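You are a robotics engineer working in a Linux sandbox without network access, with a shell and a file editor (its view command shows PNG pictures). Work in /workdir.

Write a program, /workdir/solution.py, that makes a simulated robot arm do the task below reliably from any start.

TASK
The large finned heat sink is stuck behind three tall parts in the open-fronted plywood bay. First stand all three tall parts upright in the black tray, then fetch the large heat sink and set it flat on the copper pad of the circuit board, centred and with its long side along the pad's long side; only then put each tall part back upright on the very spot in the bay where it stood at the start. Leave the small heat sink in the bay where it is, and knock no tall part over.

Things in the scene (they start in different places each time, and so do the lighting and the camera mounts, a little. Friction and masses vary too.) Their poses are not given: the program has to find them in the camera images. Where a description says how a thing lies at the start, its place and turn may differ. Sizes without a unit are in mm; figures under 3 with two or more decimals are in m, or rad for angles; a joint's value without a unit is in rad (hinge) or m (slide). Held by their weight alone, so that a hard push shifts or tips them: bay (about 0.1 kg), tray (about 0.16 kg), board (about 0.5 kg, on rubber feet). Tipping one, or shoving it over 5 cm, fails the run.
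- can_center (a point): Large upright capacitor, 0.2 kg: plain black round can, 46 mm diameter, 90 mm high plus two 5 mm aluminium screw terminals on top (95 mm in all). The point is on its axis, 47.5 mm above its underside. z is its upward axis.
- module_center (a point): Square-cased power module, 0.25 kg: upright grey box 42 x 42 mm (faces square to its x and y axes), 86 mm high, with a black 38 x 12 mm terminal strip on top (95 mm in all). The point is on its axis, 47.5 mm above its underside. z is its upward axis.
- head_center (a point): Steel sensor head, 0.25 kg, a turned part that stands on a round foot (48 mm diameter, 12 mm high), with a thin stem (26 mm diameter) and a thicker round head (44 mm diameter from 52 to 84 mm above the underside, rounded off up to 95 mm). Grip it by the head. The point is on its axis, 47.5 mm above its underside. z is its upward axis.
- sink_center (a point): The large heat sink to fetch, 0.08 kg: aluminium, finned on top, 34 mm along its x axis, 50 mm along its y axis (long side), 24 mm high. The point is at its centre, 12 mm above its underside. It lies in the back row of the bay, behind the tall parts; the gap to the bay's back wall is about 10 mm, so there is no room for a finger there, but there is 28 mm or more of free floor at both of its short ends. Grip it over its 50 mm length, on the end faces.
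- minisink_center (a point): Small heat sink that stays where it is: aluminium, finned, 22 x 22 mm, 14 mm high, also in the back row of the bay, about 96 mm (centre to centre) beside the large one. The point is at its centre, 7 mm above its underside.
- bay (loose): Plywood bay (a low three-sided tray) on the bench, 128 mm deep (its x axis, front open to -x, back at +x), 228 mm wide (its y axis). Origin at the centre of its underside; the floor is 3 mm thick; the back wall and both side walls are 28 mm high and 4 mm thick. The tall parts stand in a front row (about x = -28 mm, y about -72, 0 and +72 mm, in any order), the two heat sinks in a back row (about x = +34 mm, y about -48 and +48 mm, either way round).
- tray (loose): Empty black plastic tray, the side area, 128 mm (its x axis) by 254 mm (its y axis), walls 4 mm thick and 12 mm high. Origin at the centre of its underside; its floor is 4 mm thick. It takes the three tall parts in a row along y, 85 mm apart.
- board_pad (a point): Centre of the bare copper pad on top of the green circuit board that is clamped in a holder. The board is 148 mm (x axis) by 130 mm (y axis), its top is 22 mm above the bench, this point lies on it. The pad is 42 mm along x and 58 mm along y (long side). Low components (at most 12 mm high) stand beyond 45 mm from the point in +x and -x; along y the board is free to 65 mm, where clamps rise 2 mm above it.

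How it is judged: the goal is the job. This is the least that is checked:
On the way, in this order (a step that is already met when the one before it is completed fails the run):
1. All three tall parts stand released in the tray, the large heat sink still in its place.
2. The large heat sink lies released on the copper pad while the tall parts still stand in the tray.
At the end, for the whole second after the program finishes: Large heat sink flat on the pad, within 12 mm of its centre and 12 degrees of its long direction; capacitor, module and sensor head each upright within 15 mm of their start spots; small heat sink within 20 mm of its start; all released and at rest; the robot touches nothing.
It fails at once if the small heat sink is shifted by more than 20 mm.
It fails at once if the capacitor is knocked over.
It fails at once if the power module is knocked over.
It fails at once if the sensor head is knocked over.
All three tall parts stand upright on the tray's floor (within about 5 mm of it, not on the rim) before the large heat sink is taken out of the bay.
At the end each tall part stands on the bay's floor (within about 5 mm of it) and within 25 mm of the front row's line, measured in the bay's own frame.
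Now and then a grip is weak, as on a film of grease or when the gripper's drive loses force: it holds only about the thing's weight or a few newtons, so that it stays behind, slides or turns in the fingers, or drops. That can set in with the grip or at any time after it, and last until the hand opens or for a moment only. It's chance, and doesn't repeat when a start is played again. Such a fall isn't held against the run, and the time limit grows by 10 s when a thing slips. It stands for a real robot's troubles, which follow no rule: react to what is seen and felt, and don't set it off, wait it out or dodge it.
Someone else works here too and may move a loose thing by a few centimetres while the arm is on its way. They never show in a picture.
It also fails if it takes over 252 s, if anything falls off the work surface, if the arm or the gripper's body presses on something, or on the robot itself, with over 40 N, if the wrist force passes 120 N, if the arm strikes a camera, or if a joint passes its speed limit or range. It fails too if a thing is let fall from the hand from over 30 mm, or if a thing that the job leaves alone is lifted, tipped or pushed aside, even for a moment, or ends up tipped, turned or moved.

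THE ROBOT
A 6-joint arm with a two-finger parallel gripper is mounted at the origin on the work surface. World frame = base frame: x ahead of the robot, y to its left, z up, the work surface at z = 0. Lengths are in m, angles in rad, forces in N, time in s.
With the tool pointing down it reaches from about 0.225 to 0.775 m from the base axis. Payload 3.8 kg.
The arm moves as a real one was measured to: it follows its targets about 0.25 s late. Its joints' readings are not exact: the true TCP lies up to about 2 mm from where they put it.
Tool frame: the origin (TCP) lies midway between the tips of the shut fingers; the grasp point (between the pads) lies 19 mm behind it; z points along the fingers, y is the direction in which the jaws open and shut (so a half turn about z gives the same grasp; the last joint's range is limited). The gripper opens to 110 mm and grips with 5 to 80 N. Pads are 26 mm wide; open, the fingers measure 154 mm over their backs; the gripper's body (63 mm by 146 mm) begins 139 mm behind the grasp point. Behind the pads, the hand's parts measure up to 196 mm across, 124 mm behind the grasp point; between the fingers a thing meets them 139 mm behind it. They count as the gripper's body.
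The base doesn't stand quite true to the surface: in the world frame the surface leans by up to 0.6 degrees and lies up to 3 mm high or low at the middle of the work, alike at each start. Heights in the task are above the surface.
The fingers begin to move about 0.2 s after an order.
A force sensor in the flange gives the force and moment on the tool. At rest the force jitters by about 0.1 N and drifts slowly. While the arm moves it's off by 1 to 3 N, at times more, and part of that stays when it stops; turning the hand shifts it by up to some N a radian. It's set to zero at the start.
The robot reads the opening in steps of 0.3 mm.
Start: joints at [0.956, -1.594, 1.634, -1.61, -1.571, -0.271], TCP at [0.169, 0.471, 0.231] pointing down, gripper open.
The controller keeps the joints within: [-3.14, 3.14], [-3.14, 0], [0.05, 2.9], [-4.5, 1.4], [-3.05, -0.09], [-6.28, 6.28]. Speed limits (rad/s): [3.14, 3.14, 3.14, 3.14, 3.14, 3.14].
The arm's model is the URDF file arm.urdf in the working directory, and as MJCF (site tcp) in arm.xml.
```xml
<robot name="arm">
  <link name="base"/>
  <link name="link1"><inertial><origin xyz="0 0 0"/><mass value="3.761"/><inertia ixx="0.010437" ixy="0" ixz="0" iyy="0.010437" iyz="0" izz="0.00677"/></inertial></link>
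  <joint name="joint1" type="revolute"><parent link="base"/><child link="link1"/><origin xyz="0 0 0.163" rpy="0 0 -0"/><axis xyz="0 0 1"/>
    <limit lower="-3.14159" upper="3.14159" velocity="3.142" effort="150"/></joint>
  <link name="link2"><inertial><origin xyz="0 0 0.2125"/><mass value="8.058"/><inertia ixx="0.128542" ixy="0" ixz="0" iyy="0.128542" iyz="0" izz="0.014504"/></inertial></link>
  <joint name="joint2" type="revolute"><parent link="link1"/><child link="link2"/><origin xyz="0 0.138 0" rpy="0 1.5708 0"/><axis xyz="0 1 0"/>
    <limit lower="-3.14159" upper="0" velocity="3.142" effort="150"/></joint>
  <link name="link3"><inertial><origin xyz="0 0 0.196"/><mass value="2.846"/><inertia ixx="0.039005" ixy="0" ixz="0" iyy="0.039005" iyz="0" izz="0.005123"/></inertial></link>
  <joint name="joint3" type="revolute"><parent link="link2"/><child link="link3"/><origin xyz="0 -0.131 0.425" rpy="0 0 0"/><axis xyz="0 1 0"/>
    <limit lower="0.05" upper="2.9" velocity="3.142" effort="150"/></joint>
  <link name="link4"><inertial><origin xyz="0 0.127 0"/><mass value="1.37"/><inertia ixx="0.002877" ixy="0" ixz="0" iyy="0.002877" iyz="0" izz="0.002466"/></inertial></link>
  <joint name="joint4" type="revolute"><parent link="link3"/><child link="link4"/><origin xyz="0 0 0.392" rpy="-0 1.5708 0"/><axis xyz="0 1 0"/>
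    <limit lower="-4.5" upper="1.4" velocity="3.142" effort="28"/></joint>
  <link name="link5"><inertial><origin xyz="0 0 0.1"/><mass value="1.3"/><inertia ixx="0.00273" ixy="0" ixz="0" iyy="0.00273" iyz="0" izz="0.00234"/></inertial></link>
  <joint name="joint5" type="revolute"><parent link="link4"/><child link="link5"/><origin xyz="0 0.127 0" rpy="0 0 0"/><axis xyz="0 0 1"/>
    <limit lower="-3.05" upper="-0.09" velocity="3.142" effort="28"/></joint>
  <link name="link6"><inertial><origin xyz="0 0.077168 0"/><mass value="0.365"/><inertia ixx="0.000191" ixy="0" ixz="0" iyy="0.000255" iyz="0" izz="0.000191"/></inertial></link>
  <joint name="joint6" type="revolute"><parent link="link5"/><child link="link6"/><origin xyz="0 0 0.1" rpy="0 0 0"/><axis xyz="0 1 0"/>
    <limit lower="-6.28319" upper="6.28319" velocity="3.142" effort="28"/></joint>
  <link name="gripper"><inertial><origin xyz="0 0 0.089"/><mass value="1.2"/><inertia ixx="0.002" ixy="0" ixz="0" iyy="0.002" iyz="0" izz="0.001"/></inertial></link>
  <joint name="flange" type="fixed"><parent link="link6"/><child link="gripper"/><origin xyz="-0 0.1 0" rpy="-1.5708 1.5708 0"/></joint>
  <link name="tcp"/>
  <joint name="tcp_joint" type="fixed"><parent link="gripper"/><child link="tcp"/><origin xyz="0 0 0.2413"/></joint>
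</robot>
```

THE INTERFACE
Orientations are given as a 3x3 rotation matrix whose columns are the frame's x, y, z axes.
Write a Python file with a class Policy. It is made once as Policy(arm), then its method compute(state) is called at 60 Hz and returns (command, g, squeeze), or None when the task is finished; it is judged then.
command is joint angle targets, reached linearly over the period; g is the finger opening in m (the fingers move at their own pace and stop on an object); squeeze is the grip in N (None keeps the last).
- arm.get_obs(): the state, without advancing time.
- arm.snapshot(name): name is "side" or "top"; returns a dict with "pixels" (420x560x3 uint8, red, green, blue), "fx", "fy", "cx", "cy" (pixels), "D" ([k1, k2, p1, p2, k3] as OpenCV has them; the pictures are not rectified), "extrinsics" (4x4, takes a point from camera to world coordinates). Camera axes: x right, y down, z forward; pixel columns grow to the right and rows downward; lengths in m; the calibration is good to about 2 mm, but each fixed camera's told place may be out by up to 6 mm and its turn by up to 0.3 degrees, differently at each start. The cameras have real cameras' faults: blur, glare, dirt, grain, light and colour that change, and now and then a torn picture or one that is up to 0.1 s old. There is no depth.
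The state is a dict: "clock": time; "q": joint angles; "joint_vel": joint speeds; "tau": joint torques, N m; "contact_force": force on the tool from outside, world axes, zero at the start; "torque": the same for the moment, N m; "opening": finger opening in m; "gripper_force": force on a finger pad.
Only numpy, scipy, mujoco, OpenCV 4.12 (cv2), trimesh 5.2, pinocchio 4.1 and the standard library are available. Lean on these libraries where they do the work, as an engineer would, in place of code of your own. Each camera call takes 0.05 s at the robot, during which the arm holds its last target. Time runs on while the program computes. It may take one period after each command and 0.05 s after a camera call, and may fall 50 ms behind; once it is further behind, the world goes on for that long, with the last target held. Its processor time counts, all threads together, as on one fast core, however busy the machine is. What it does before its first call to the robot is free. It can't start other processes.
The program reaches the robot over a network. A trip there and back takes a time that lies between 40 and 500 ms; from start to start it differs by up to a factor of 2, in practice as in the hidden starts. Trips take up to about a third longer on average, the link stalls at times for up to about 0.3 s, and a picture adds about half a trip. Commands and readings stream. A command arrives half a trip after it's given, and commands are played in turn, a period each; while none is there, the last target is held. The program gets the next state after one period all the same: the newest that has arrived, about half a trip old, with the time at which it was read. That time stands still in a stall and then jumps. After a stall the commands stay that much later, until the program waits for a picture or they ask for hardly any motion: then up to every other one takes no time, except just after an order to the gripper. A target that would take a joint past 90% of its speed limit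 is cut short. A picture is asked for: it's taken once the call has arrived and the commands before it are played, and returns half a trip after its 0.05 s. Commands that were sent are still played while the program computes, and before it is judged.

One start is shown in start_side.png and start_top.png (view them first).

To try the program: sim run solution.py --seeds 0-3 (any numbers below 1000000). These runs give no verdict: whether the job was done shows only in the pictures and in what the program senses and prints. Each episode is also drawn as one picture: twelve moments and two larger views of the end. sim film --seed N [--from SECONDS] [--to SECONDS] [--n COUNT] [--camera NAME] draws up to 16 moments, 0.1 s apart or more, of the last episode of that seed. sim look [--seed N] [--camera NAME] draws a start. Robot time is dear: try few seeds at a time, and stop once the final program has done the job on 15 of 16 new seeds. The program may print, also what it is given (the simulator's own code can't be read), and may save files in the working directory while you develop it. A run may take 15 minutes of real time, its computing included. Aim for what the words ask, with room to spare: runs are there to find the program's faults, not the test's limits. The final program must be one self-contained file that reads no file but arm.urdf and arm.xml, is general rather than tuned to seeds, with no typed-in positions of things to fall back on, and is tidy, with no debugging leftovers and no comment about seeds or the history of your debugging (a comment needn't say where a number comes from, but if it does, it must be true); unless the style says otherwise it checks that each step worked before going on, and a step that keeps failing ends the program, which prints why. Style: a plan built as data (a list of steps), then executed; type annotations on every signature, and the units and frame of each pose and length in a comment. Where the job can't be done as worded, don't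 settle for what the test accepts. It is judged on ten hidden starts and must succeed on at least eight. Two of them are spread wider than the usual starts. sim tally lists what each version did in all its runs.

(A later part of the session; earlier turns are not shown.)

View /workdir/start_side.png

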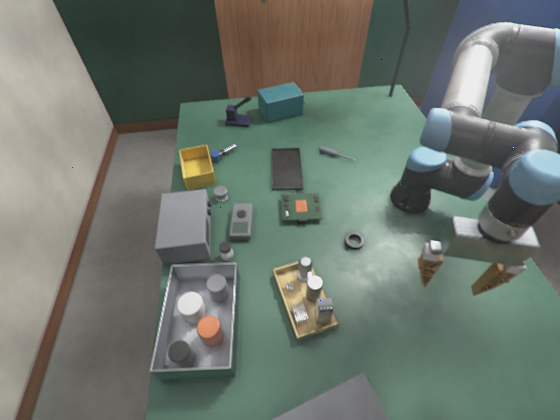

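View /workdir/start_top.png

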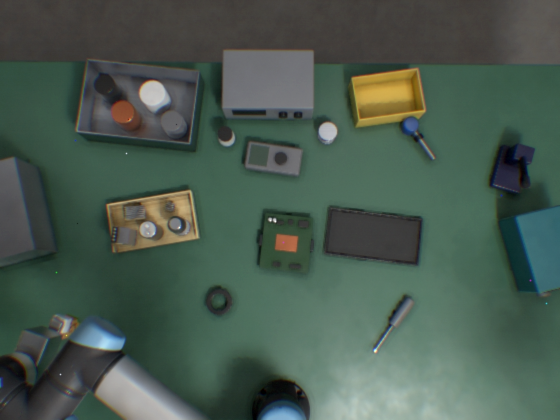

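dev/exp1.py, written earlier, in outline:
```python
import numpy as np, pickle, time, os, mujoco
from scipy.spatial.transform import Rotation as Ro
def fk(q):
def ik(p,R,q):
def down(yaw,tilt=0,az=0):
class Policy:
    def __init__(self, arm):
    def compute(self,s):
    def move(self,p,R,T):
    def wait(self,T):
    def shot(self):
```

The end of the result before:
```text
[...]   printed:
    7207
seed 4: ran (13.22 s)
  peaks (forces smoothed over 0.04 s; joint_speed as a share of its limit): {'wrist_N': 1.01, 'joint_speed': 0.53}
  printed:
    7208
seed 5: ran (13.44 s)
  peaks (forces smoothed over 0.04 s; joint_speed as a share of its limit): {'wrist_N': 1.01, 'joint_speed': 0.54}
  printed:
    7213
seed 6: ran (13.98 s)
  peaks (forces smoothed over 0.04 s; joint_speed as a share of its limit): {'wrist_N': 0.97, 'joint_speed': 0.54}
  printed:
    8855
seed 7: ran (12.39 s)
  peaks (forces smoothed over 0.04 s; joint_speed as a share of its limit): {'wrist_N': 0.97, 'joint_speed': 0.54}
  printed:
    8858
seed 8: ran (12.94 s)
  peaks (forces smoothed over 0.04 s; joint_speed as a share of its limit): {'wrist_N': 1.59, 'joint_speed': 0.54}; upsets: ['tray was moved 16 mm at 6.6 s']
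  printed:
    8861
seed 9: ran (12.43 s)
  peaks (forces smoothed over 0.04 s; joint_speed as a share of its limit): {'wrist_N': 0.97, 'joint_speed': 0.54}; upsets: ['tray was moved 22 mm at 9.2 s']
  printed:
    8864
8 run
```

```bash
cd /workdir; python - <<'E'
import re,os,glob
t=open('dev/exp2.log').read()
for s,f in re.findall(r'seed (\d+): ran.*?printed:\s+(\d+)',t,re.S): os.rename(f'data/exp2_{f}.pkl',f'data/c{s}.pkl')
E
cat > dev/p_vision.py <<'E'
from __future__ import annotations

import itertools
from collections.abc import Callable, Generator, Iterable, Sequence
from dataclasses import dataclass, field, replace
from typing import Any

import cv2
import mujoco
import numpy as np
import trimesh
from scipy.optimize import least_squares, minimize
from scipy.spatial.transform import Rotation

Array = np.ndarray
cv2.setNumThreads(1)


# ------------------------------------------------------------------ geometry

def frame(origin: Sequence[float], rot: Array | None = None) -> Array:
    """4x4 pose from an origin (m) and a 3x3 rotation."""
    pose = np.eye(4)
    pose[:3, 3] = origin
    if rot is not None:
        pose[:3, :3] = rot
    return pose


def turn(axis: str, angle: float) -> Array:
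    """3x3 rotation by angle (rad) about a coordinate axis."""
    return Rotation.from_euler(axis, angle).as_matrix()


def apply(pose: Array, points: Array) -> Array:
    """Take points (..., 3; m) from the pose's own frame to its parent frame."""
    return np.asarray(points) @ pose[:3, :3].T + pose[:3, 3]


def yaw_of(pose: Array) -> float:
    """Heading (rad) of the pose's x axis in its parent frame."""
    return float(np.arctan2(pose[1, 0], pose[0, 0]))


def wrap(angle: float, period: float) -> float:
    """The angle (rad) brought within half a period of zero."""
    return (angle + period / 2) % period - period / 2


def shifted(pose: Array, step: Sequence[float]) -> Array:
    """The world pose moved by (dx m, dy m) and turned by (rad) about its own vertical."""
    return frame(pose[:3, 3] + [step[0], step[1], 0.0], turn("z", step[2]) @ pose[:3, :3])


class Solid:
    """Convex hull of some points (m, in the frame of the thing it belongs to)."""

    def __init__(self, points: Array) -> None:
        hull = trimesh.convex.convex_hull(points)
        planes = np.c_[hull.face_normals, -(hull.face_normals * hull.triangles_center).sum(1)]
        real = hull.face_adjacency_angles > 0.02
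        self.planes = planes[np.unique(planes.round(4) + 0.0, axis=0, return_index=True)[1]]
        self.edges = np.array(hull.vertices[hull.face_adjacency_edges[real]])
        self.edge_faces = planes[hull.face_adjacency[real]]
        self.sharp = hull.face_adjacency_angles[real] > 0.7

    def outline(self, eye: Array) -> Array:
        """Ends (n, 2, 3) of the silhouette and crease edges seen from eye (m, own frame)."""
        facing = self.edge_faces @ np.r_[eye, 1.0] > 0
        return self.edges[(facing[:, 0] != facing[:, 1]) | (facing.all(1) & self.sharp)]

    def hides(self, eye: Array, points: Array) -> Array:
        """Which points (n, 3) lie behind the solid as seen from eye (m, own frame)."""
        skin = 0.0002  # m; keeps a solid from hiding its own surface
        start = self.planes[:, :3] @ eye + self.planes[:, 3] + skin
        rate = (points - eye) @ self.planes[:, :3].T + 1e-12
        cross = -start / rate
        enter = np.where(rate < 0, cross, 0.0).max(1)
        leave = np.where(rate > 0, cross, 1.0).min(1)
        return enter < np.minimum(leave, 1.0)


def box(x: tuple[float, float], y: tuple[float, float], z: tuple[float, float]) -> Solid:
    """Box between the given limits (mm)."""
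    return Solid(np.array(list(itertools.product(x, y, z))) / 1000)


def lathe(*rings: tuple[float, float]) -> Solid:
    """Body of revolution about z through rings of (radius mm, height mm)."""
    angles = np.arange(16) * np.pi / 8
    return Solid(np.array([(r * np.cos(a), r * np.sin(a), z) for r, z in rings for a in angles]) / 1000)


# Each thing's own frame has its origin at the centre of its underside, z up.
SHAPES: dict[str, list[Solid]] = {
    "can": [lathe((23.3, 0), (23.3, 90))],
    "module": [box((-21, 21), (-21, 21), (0, 86)), box((-19, 19), (6, 18), (86, 95))],
    "head": [lathe((24, 0), (24, 12)), lathe((13, 12), (13, 52)), lathe((22, 52), (22, 84), (15, 95))],
    "sink": [box((-17, 17), (-25, 25), (0, 24))],
    "minisink": [box((-11, 11), (-11, 11), (0, 14))],
    "bay": [box((-64, 64), (-114, 114), (0, 3)), box((60, 64), (-114, 114), (0, 28)),
            box((-64, 64), (110, 114), (0, 28)), box((-64, 64), (-114, -110), (0, 28))],
    "tray": [box((-64, 64), (-127, 127), (0, 12))],
    "board": [box((-74, 74), (-65, 65), (21, 21.9)), box((-21, 21), (-29, 29), (21.9, 22.1))],
}
TALL = ("can", "module", "head")


def hand_shape(opening: float, P=(226,38,122,9,14,3)) -> list[Solid]:
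    """Gripper body and fingers in the tool frame, at a finger opening (m)."""
    gap = opening * 500
    H,T,L,w0,w1,t0=P
    profile = [(w0, 0, 0), (w0, t0, 0), (w1, 0, -L), (w1, T, -L)]
    fingers = [Solid(np.array([(sx * x, sy * (gap + y), z) for x, y, z in profile for sx in (-1, 1)]) / 1000)
               for sy in (-1, 1)]
    return [box((-31.5, 31.5), (-73, 73), (-H, -158)), *fingers]


# ------------------------------------------------------------------ pictures

Placed = tuple[Sequence[Solid], Array]  # solids and the world pose of their frame


class View:
    """One picture, undistorted, with its colour gradients and its camera's world pose."""

    def __init__(self, shot: dict[str, Any], correction: Array) -> None:
        self.matrix = np.array([[shot["fx"], 0, shot["cx"]], [0, shot["fy"], shot["cy"]], [0, 0, 1]])
        self.told = np.array(shot["extrinsics"])
        self.correct(correction)
        pixels = cv2.medianBlur(shot["pixels"], 1)
        if np.any(shot["D"]):
            pixels = cv2.undistort(pixels, self.matrix, shot["D"])
        self.pixels = pixels
        red, green, blue = cv2.split(np.log(pixels.astype(np.float32) + 0.3 * float(pixels.mean())))
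        self.colour = cv2.merge([cv2.GaussianBlur((red + 2 * green + blue) / 4, (0, 0), 0.6),
                                 cv2.GaussianBlur(2 * (red - green), (0, 0), 1.0),
                                 cv2.GaussianBlur(red + green - 2 * blue, (0, 0), 1.0) * 0.75])
        self.slopes = [cv2.Scharr(self.colour, -1, *order, scale=1 / 32) for order in ((1, 0), (0, 1))]

    def correct(self, correction: Array) -> None:
        """Set the camera's pose: the told one, moved (3, m) and turned (3, rad) in world axes."""
        self.eye = self.told[:3, 3] + correction[:3]
        self.rot = Rotation.from_rotvec(correction[3:]).as_matrix() @ self.told[:3, :3]

    def project(self, points: Array) -> Array:
        """Pixel positions (..., 2) of world points (..., 3; m)."""
        rays = (points - self.eye) @ (self.rot @ self.matrix.T)
        return rays[..., :2] / rays[..., 2:]

    def outline(self, solids: Sequence[Solid], pose: Array, others: Iterable[Placed]) -> tuple[Array, float]:
        """Visible edge pieces (n, 2, 3; m, world) of a thing, and the share that others leave in view."""
        eye = apply(np.linalg.inv(pose), self.eye)
        pieces = []
        for a, b in np.concatenate([solid.outline(eye) for solid in solids]):
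            cuts = np.linspace(a, b, int(np.linalg.norm(b - a) / 0.016) + 2)
            pieces.append(np.stack([cuts[:-1], cuts[1:]], 1))
        pieces = apply(pose, np.concatenate(pieces))
        pieces = pieces[~self.hidden(pieces.mean(1), [(solids, pose)])]
        clear = ~self.hidden(pieces.mean(1), others)
        return pieces[clear], float(clear.mean())

    def hidden(self, points: Array, things: Iterable[Placed]) -> Array:
        """Which world points (n, 3; m) the things hide from this camera."""
        hidden = np.zeros(len(points), bool)
        for solids, pose in things:
            back = np.linalg.inv(pose)
            eye, local = apply(back, self.eye), apply(back, points)
            for solid in solids:
                hidden |= solid.hides(eye, local)
        return hidden

    def evidence(self, pieces: Array) -> tuple[Array, Array]:
        """Edge strength (0..1) along world edge pieces (k, n, 2, 3; m), and their lengths (px)."""
        ends = self.project(pieces).astype(np.float32)
        run = ends[:, :, 1] - ends[:, :, 0]
        length = np.linalg.norm(run, axis=-1) + 1e-6
        across = 0.0
        for share in (1 / 6, 1 / 2, 5 / 6):
            spots = ends[:, :, 0] + np.float32(share) * run
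            du, dv = (cv2.remap(slope, spots, None, cv2.INTER_LINEAR) for slope in self.slopes)
            across = across + du * run[..., 1:] - dv * run[..., :1]
        strength = np.linalg.norm(across, axis=-1) / (3 * length)
        return strength / (strength + 0.1), length
E
cat > dev/fith.py <<'E'
import sys; sys.path.insert(0,'dev')
from p_vision import *
import pickle
from exp1 import fk
SIG=np.r_[[.004]*3,[.003]*3]
def load(s):
    _,shots=pickle.load(open(f'data/c{s}.pkl','rb'))
    return [[(View(sh[k],np.zeros(6)),frame(*fk(sh[2]['q'])),sh[2]['opening']) for sh in shots[1:]] for k in (0,1)]
wrist=[lathe((45,-400),(45,-235))]
def calib(V,shape):
    pcs=[v.outline(shape,T,[(wrist,T)])[0] for v,T,o in V]
    def sc(c):
        t=0
        for (v,T,o),p in zip(V,pcs):
            v.correct(c*SIG); e,l=v.evidence(p[None]); t+=(e*l).sum()
        return -t+.5*c@c
    best=min((np.array([a,b,0,0,0,0]) for a in np.arange(-4,4.1,.5) for b in np.arange(-4,4.1,.5)),key=sc)
    r=minimize(sc,best,method='BFGS',options=dict(eps=.03,maxiter=25)); sc(r.x)
    return r.x*SIG,-r.fun,pcs
def draw(v,p,c,n=120,z=4):
    c=v.project(c).round()
    im=cv2.resize(cv2.getRectSubPix(v.pixels,(n+1,n+1),tuple(c))[...,::-1],None,fx=z,fy=z,interpolation=cv2.INTER_CUBIC)
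    for a,b in (v.project(p)-c+n/2+.5)*z-.5: cv2.line(im,tuple((a*16).astype(int)),tuple((b*16).astype(int)),(0,0,255),1,cv2.LINE_AA,4)
    return im
if __name__=='__main__':
    rows=[]
    for s in range(2,10):
        VV=load(s); row=[]
        for V in VV:
            c,f,pcs=calib(V,hand_shape(.07)); print(s,(c*1e3).round(1),round(f))
            row+=[draw(v,p,apply(T,[0,0,-.12]),90 if V is VV[1] else 120,4 if V is VV[1] else 3)[:360,:360] for (v,T,o),p in zip(V,pcs)]
        rows.append(np.hstack(row))
    cv2.imwrite('dev/a.png',np.vstack(rows[:4]))
E
time python dev/fith.py
```

View /workdir/dev/a.png

```text
2 [-3.8 -0.4  0.6 -0.4 -0.4  0.4] 792
2 [-7.3 -6.5 -2.6 -2.4  0.2  0.2] 637
3 [ 1.7  3.7 -0.1 -0.2  0.1 -0. ] 780
3 [  1.8 -12.7  -9.2   2.6   4.2  -2.3] 694
4 [ 8.6  0.4  2.  -0.7 -0.2 -0. ] 808
4 [-4.7 -4.3 -3.9 -0.5 -2.3 -1.5] 708
5 [-2.2 -0.3 -0.  -0.2  0.2 -0. ] 712
5 [ 1.7 -0.8 -2.  -0.7 -0.  -2.3] 632
6 [ 5.1  2.3  2.6 -0.5 -0.5 -0.7] 838
6 [ 0.6 -4.6 -1.1  0.1 -0.3  0.5] 647
7 [ 3.   1.2  3.8 -0.1 -0.6 -1. ] 748
7 [ 2.8 -5.8 -8.6 -2.   3.1 -2.6] 607
8 [ 2.1  2.1 -0.   0.2 -0.4  2.8] 842
8 [ 4.9  2.2 -6.9  0.5  4.2  0.2] 594
9 [-10.4  -1.9  -3.8  -0.3  -0.2   1.2] 698
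9 [ -3.9 -11.9 -10.9  -6.3  -0.6  -4.4] 629

real	0m7.746s
user	0m7.862s
sys	0m0.245s
```

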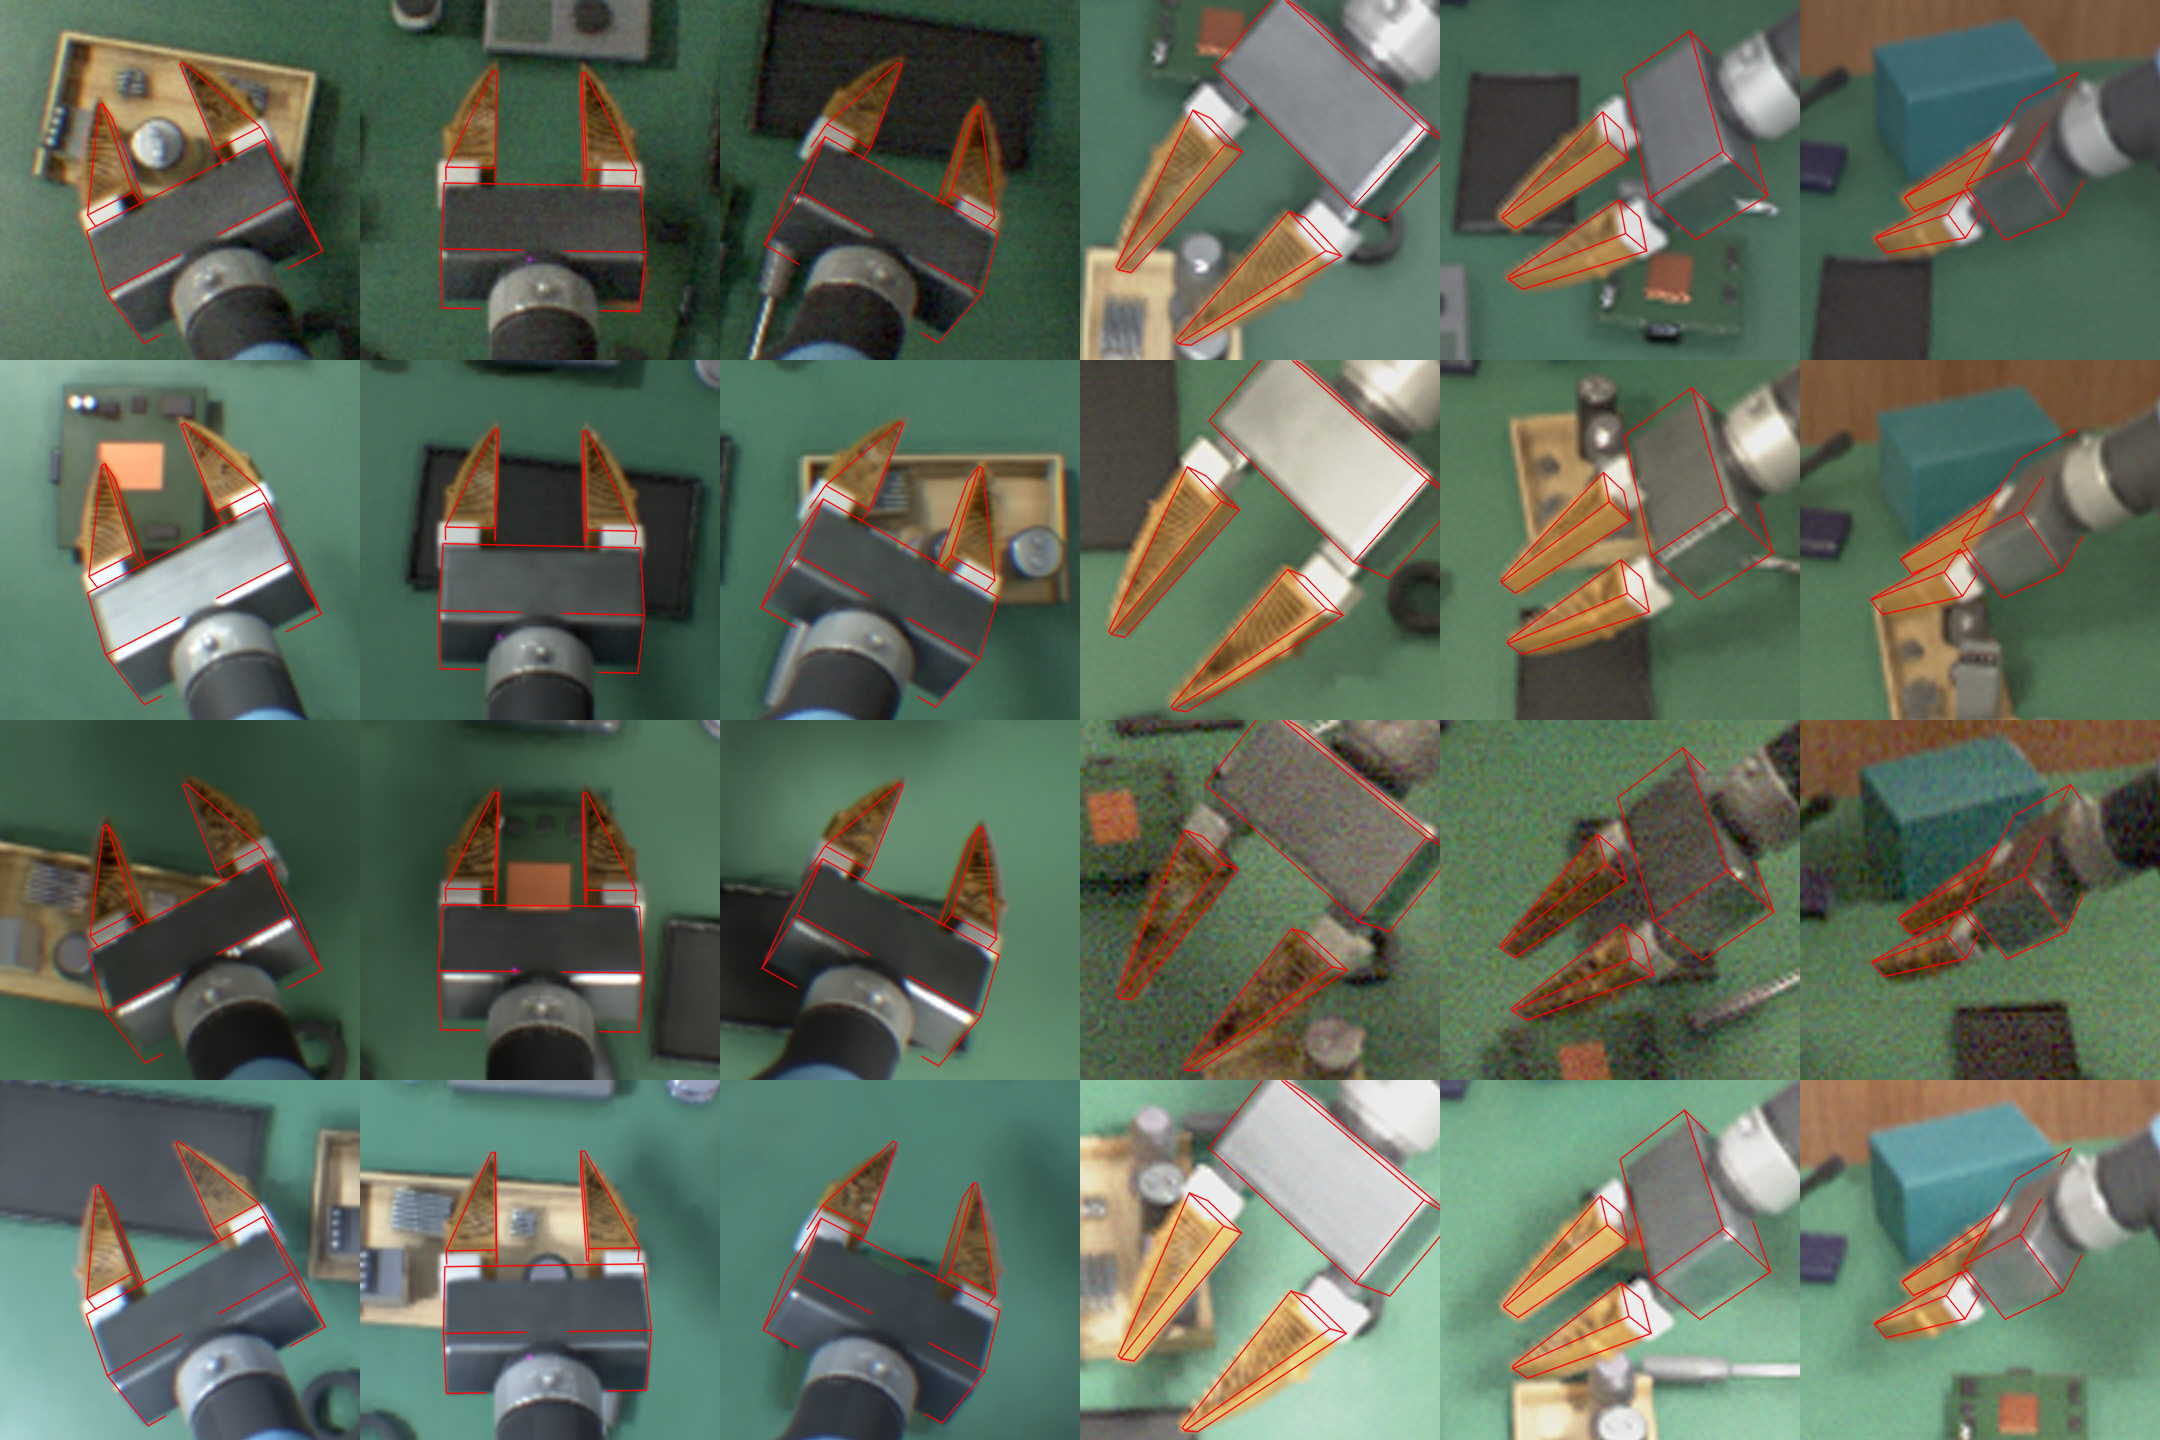

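```bash
cd /workdir; cat > dev/fith2.py <<'E'
import sys; sys.path.insert(0,'dev')
from fith import *
names='hx hy z0 z1 w0 t0 zt w1 t1 zm w2 t2 L bx by0 by1 bz'.split()
P=np.array([31.5,73,158,230, 8,3,0, 11,27,50, 13,40,112, 15,8,43,135.])
def shape(P,gap=35):
    hx,hy,z0,z1,w0,t0,zt,w1,t1,zm,w2,t2,L,bx,by0,by1,bz=P
    prof=[(w0,0,-zt),(w0,t0,-zt),(w0+(w2-w0)*(zm-zt)/(L-zt),t1,-zm),(w2,0,-L),(w2,t2,-L)]
    out=[box((-hx,hx),(-hy,hy),(-z1,-z0))]
    for sy in (-1,1):
        out.append(Solid(np.array([(sx*x,sy*(gap+y),z) for x,y,z in prof for sx in (-1,1)])/1000))
        out.append(box((-bx,bx),(sy*(gap+by0),sy*(gap+by1)),(-bz,-L)))
    return out
D=[V for s in range(2,10) for V in load(s)]
def tot(P):
    S=shape(P); a=b=0
    for V in D:
        for v,T,o in V:
            e,l=v.evidence(v.outline(S,T,[(wrist,T)])[0][None]); a+=((e-.3)*l).sum()
    return a
for it in range(4):
    C=np.array([calib(V,shape(P))[0] for V in D])
    for i,n in enumerate(names):
        if n in('w1','zm'): continue
        ds=np.array([-4,-2,-1,0,1,2,4.])/(1 if it<2 else 2); sc=[tot(P+d*np.eye(len(P))[i]) for d in ds]; P[i]+=ds[np.argmax(sc)]
    print(dict(zip(names,P.tolist())),max(sc),flush=True)
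    print((C[::2].mean(0)*1e3).round(1),(C[1::2].mean(0)*1e3).round(1))
print((C[::2]*1e3).round(1));print((C[1::2]*1e3).round(1))
rows=[]
for s in (1,3,6,7):
    row=[]
    for k in (0,1):
        V=D[2*s+k]; c,f,pcs=calib(V,shape(P))
        row+=[draw(v,p,apply(T,[0,0,-.12]),90 if k else 120,4 if k else 3)[:360,:360] for (v,T,o),p in zip(V,pcs)]
    rows.append(np.hstack(row))
cv2.imwrite('dev/a.png',np.vstack(rows))
E
time OMP_NUM_THREADS=1 python dev/fith2.py
```

View /workdir/dev/a.png

```text
{'hx': 27.5, 'hy': 72.0, 'z0': 156.0, 'z1': 226.0, 'w0': 12.0, 't0': 7.0, 'zt': -4.0, 'w1': 11.0, 't1': 31.0, 'zm': 50.0, 'w2': 15.0, 't2': 44.0, 'L': 113.0, 'bx': 15.0, 'by0': 10.0, 'by1': 43.0, 'bz': 139.0} 7638.7485
[ 1.8  2.1  7.7 -1.1 -1.7  0. ] [ 0.7 -2.1 -1.2  0.4  0.4  0.1]
{'hx': 25.5, 'hy': 73.0, 'z0': 155.0, 'z1': 225.0, 'w0': 14.0, 't0': 5.0, 'zt': -8.0, 'w1': 11.0, 't1': 30.0, 'zm': 50.0, 'w2': 15.0, 't2': 46.0, 'L': 114.0, 'bx': 15.0, 'by0': 10.0, 'by1': 44.0, 'bz': 140.0} 8367.366
[ 0.7  0.8  7.8 -0.  -1.5  0.3] [ 2.4  0.5 -0.7  0.3  0.1  0.3]
{'hx': 24.5, 'hy': 73.5, 'z0': 154.0, 'z1': 225.0, 'w0': 13.5, 't0': 3.0, 'zt': -9.0, 'w1': 11.0, 't1': 29.5, 'zm': 50.0, 'w2': 15.0, 't2': 46.5, 'L': 114.0, 'bx': 15.0, 'by0': 10.5, 'by1': 44.0, 'bz': 140.0} 8491.185
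[-0.6  1.   6.4 -0.4 -2.4  0.7] [ 2.3  1.7 -0.4 -0.   0.2  0.9]
{'hx': 24.0, 'hy': 73.5, 'z0': 153.5, 'z1': 225.0, 'w0': 14.0, 't0': 2.5, 'zt': -9.0, 'w1': 11.0, 't1': 29.5, 'zm': 50.0, 'w2': 15.0, 't2': 46.5, 'L': 114.0, 'bx': 14.5, 'by0': 10.5, 'by1': 44.0, 'bz': 140.0} 8479.293
[ 1.   1.   5.7 -0.2 -1.2  0.4] [ 2.   1.9 -0.7 -0.5 -0.3  1. ]
[[-2.8 -1.5  2.3  0.4 -0.1 -1.1]
 [ 3.5  3.5  0.2 -0.3  0.1 -0. ]
 [ 2.1  2.7 13.1 -2.7 -3.4  3.1]
 [ 1.7  3.3  9.  -3.  -2.4  2.3]
 [ 3.7  0.2  4.6  1.8 -0.9 -1.9]
 [ 4.9 -0.8  5.2  2.1  0.2 -3.2]
 [ 1.1  2.2  2.6  0.7 -0.7  2.5]
 [-6.5 -1.6  8.3 -0.4 -2.5  1.3]]
[[-5.8 -0.4  0.7 -1.8  0.5  2.4]
 [-0.4 -2.4 -4.7  0.7 -0.3  6. ]
 [ 3.5  2.1  0.2 -0.1  0.2 -0.1]
 [ 3.9  4.  -0.1  0.   0.  -0. ]
 [ 4.3 -0.  -0.9  0.2 -0.3  0.3]
 [ 2.3  1.6 -1.2  0.3 -0.4 -0. ]
 [ 8.  11.7 -0.1 -0.1 -0.   0.1]
 [ 0.2 -1.1  0.5 -3.4 -2.1 -0.3]]

real	1m13.612s
user	1m13.202s
sys	0m0.308s
```

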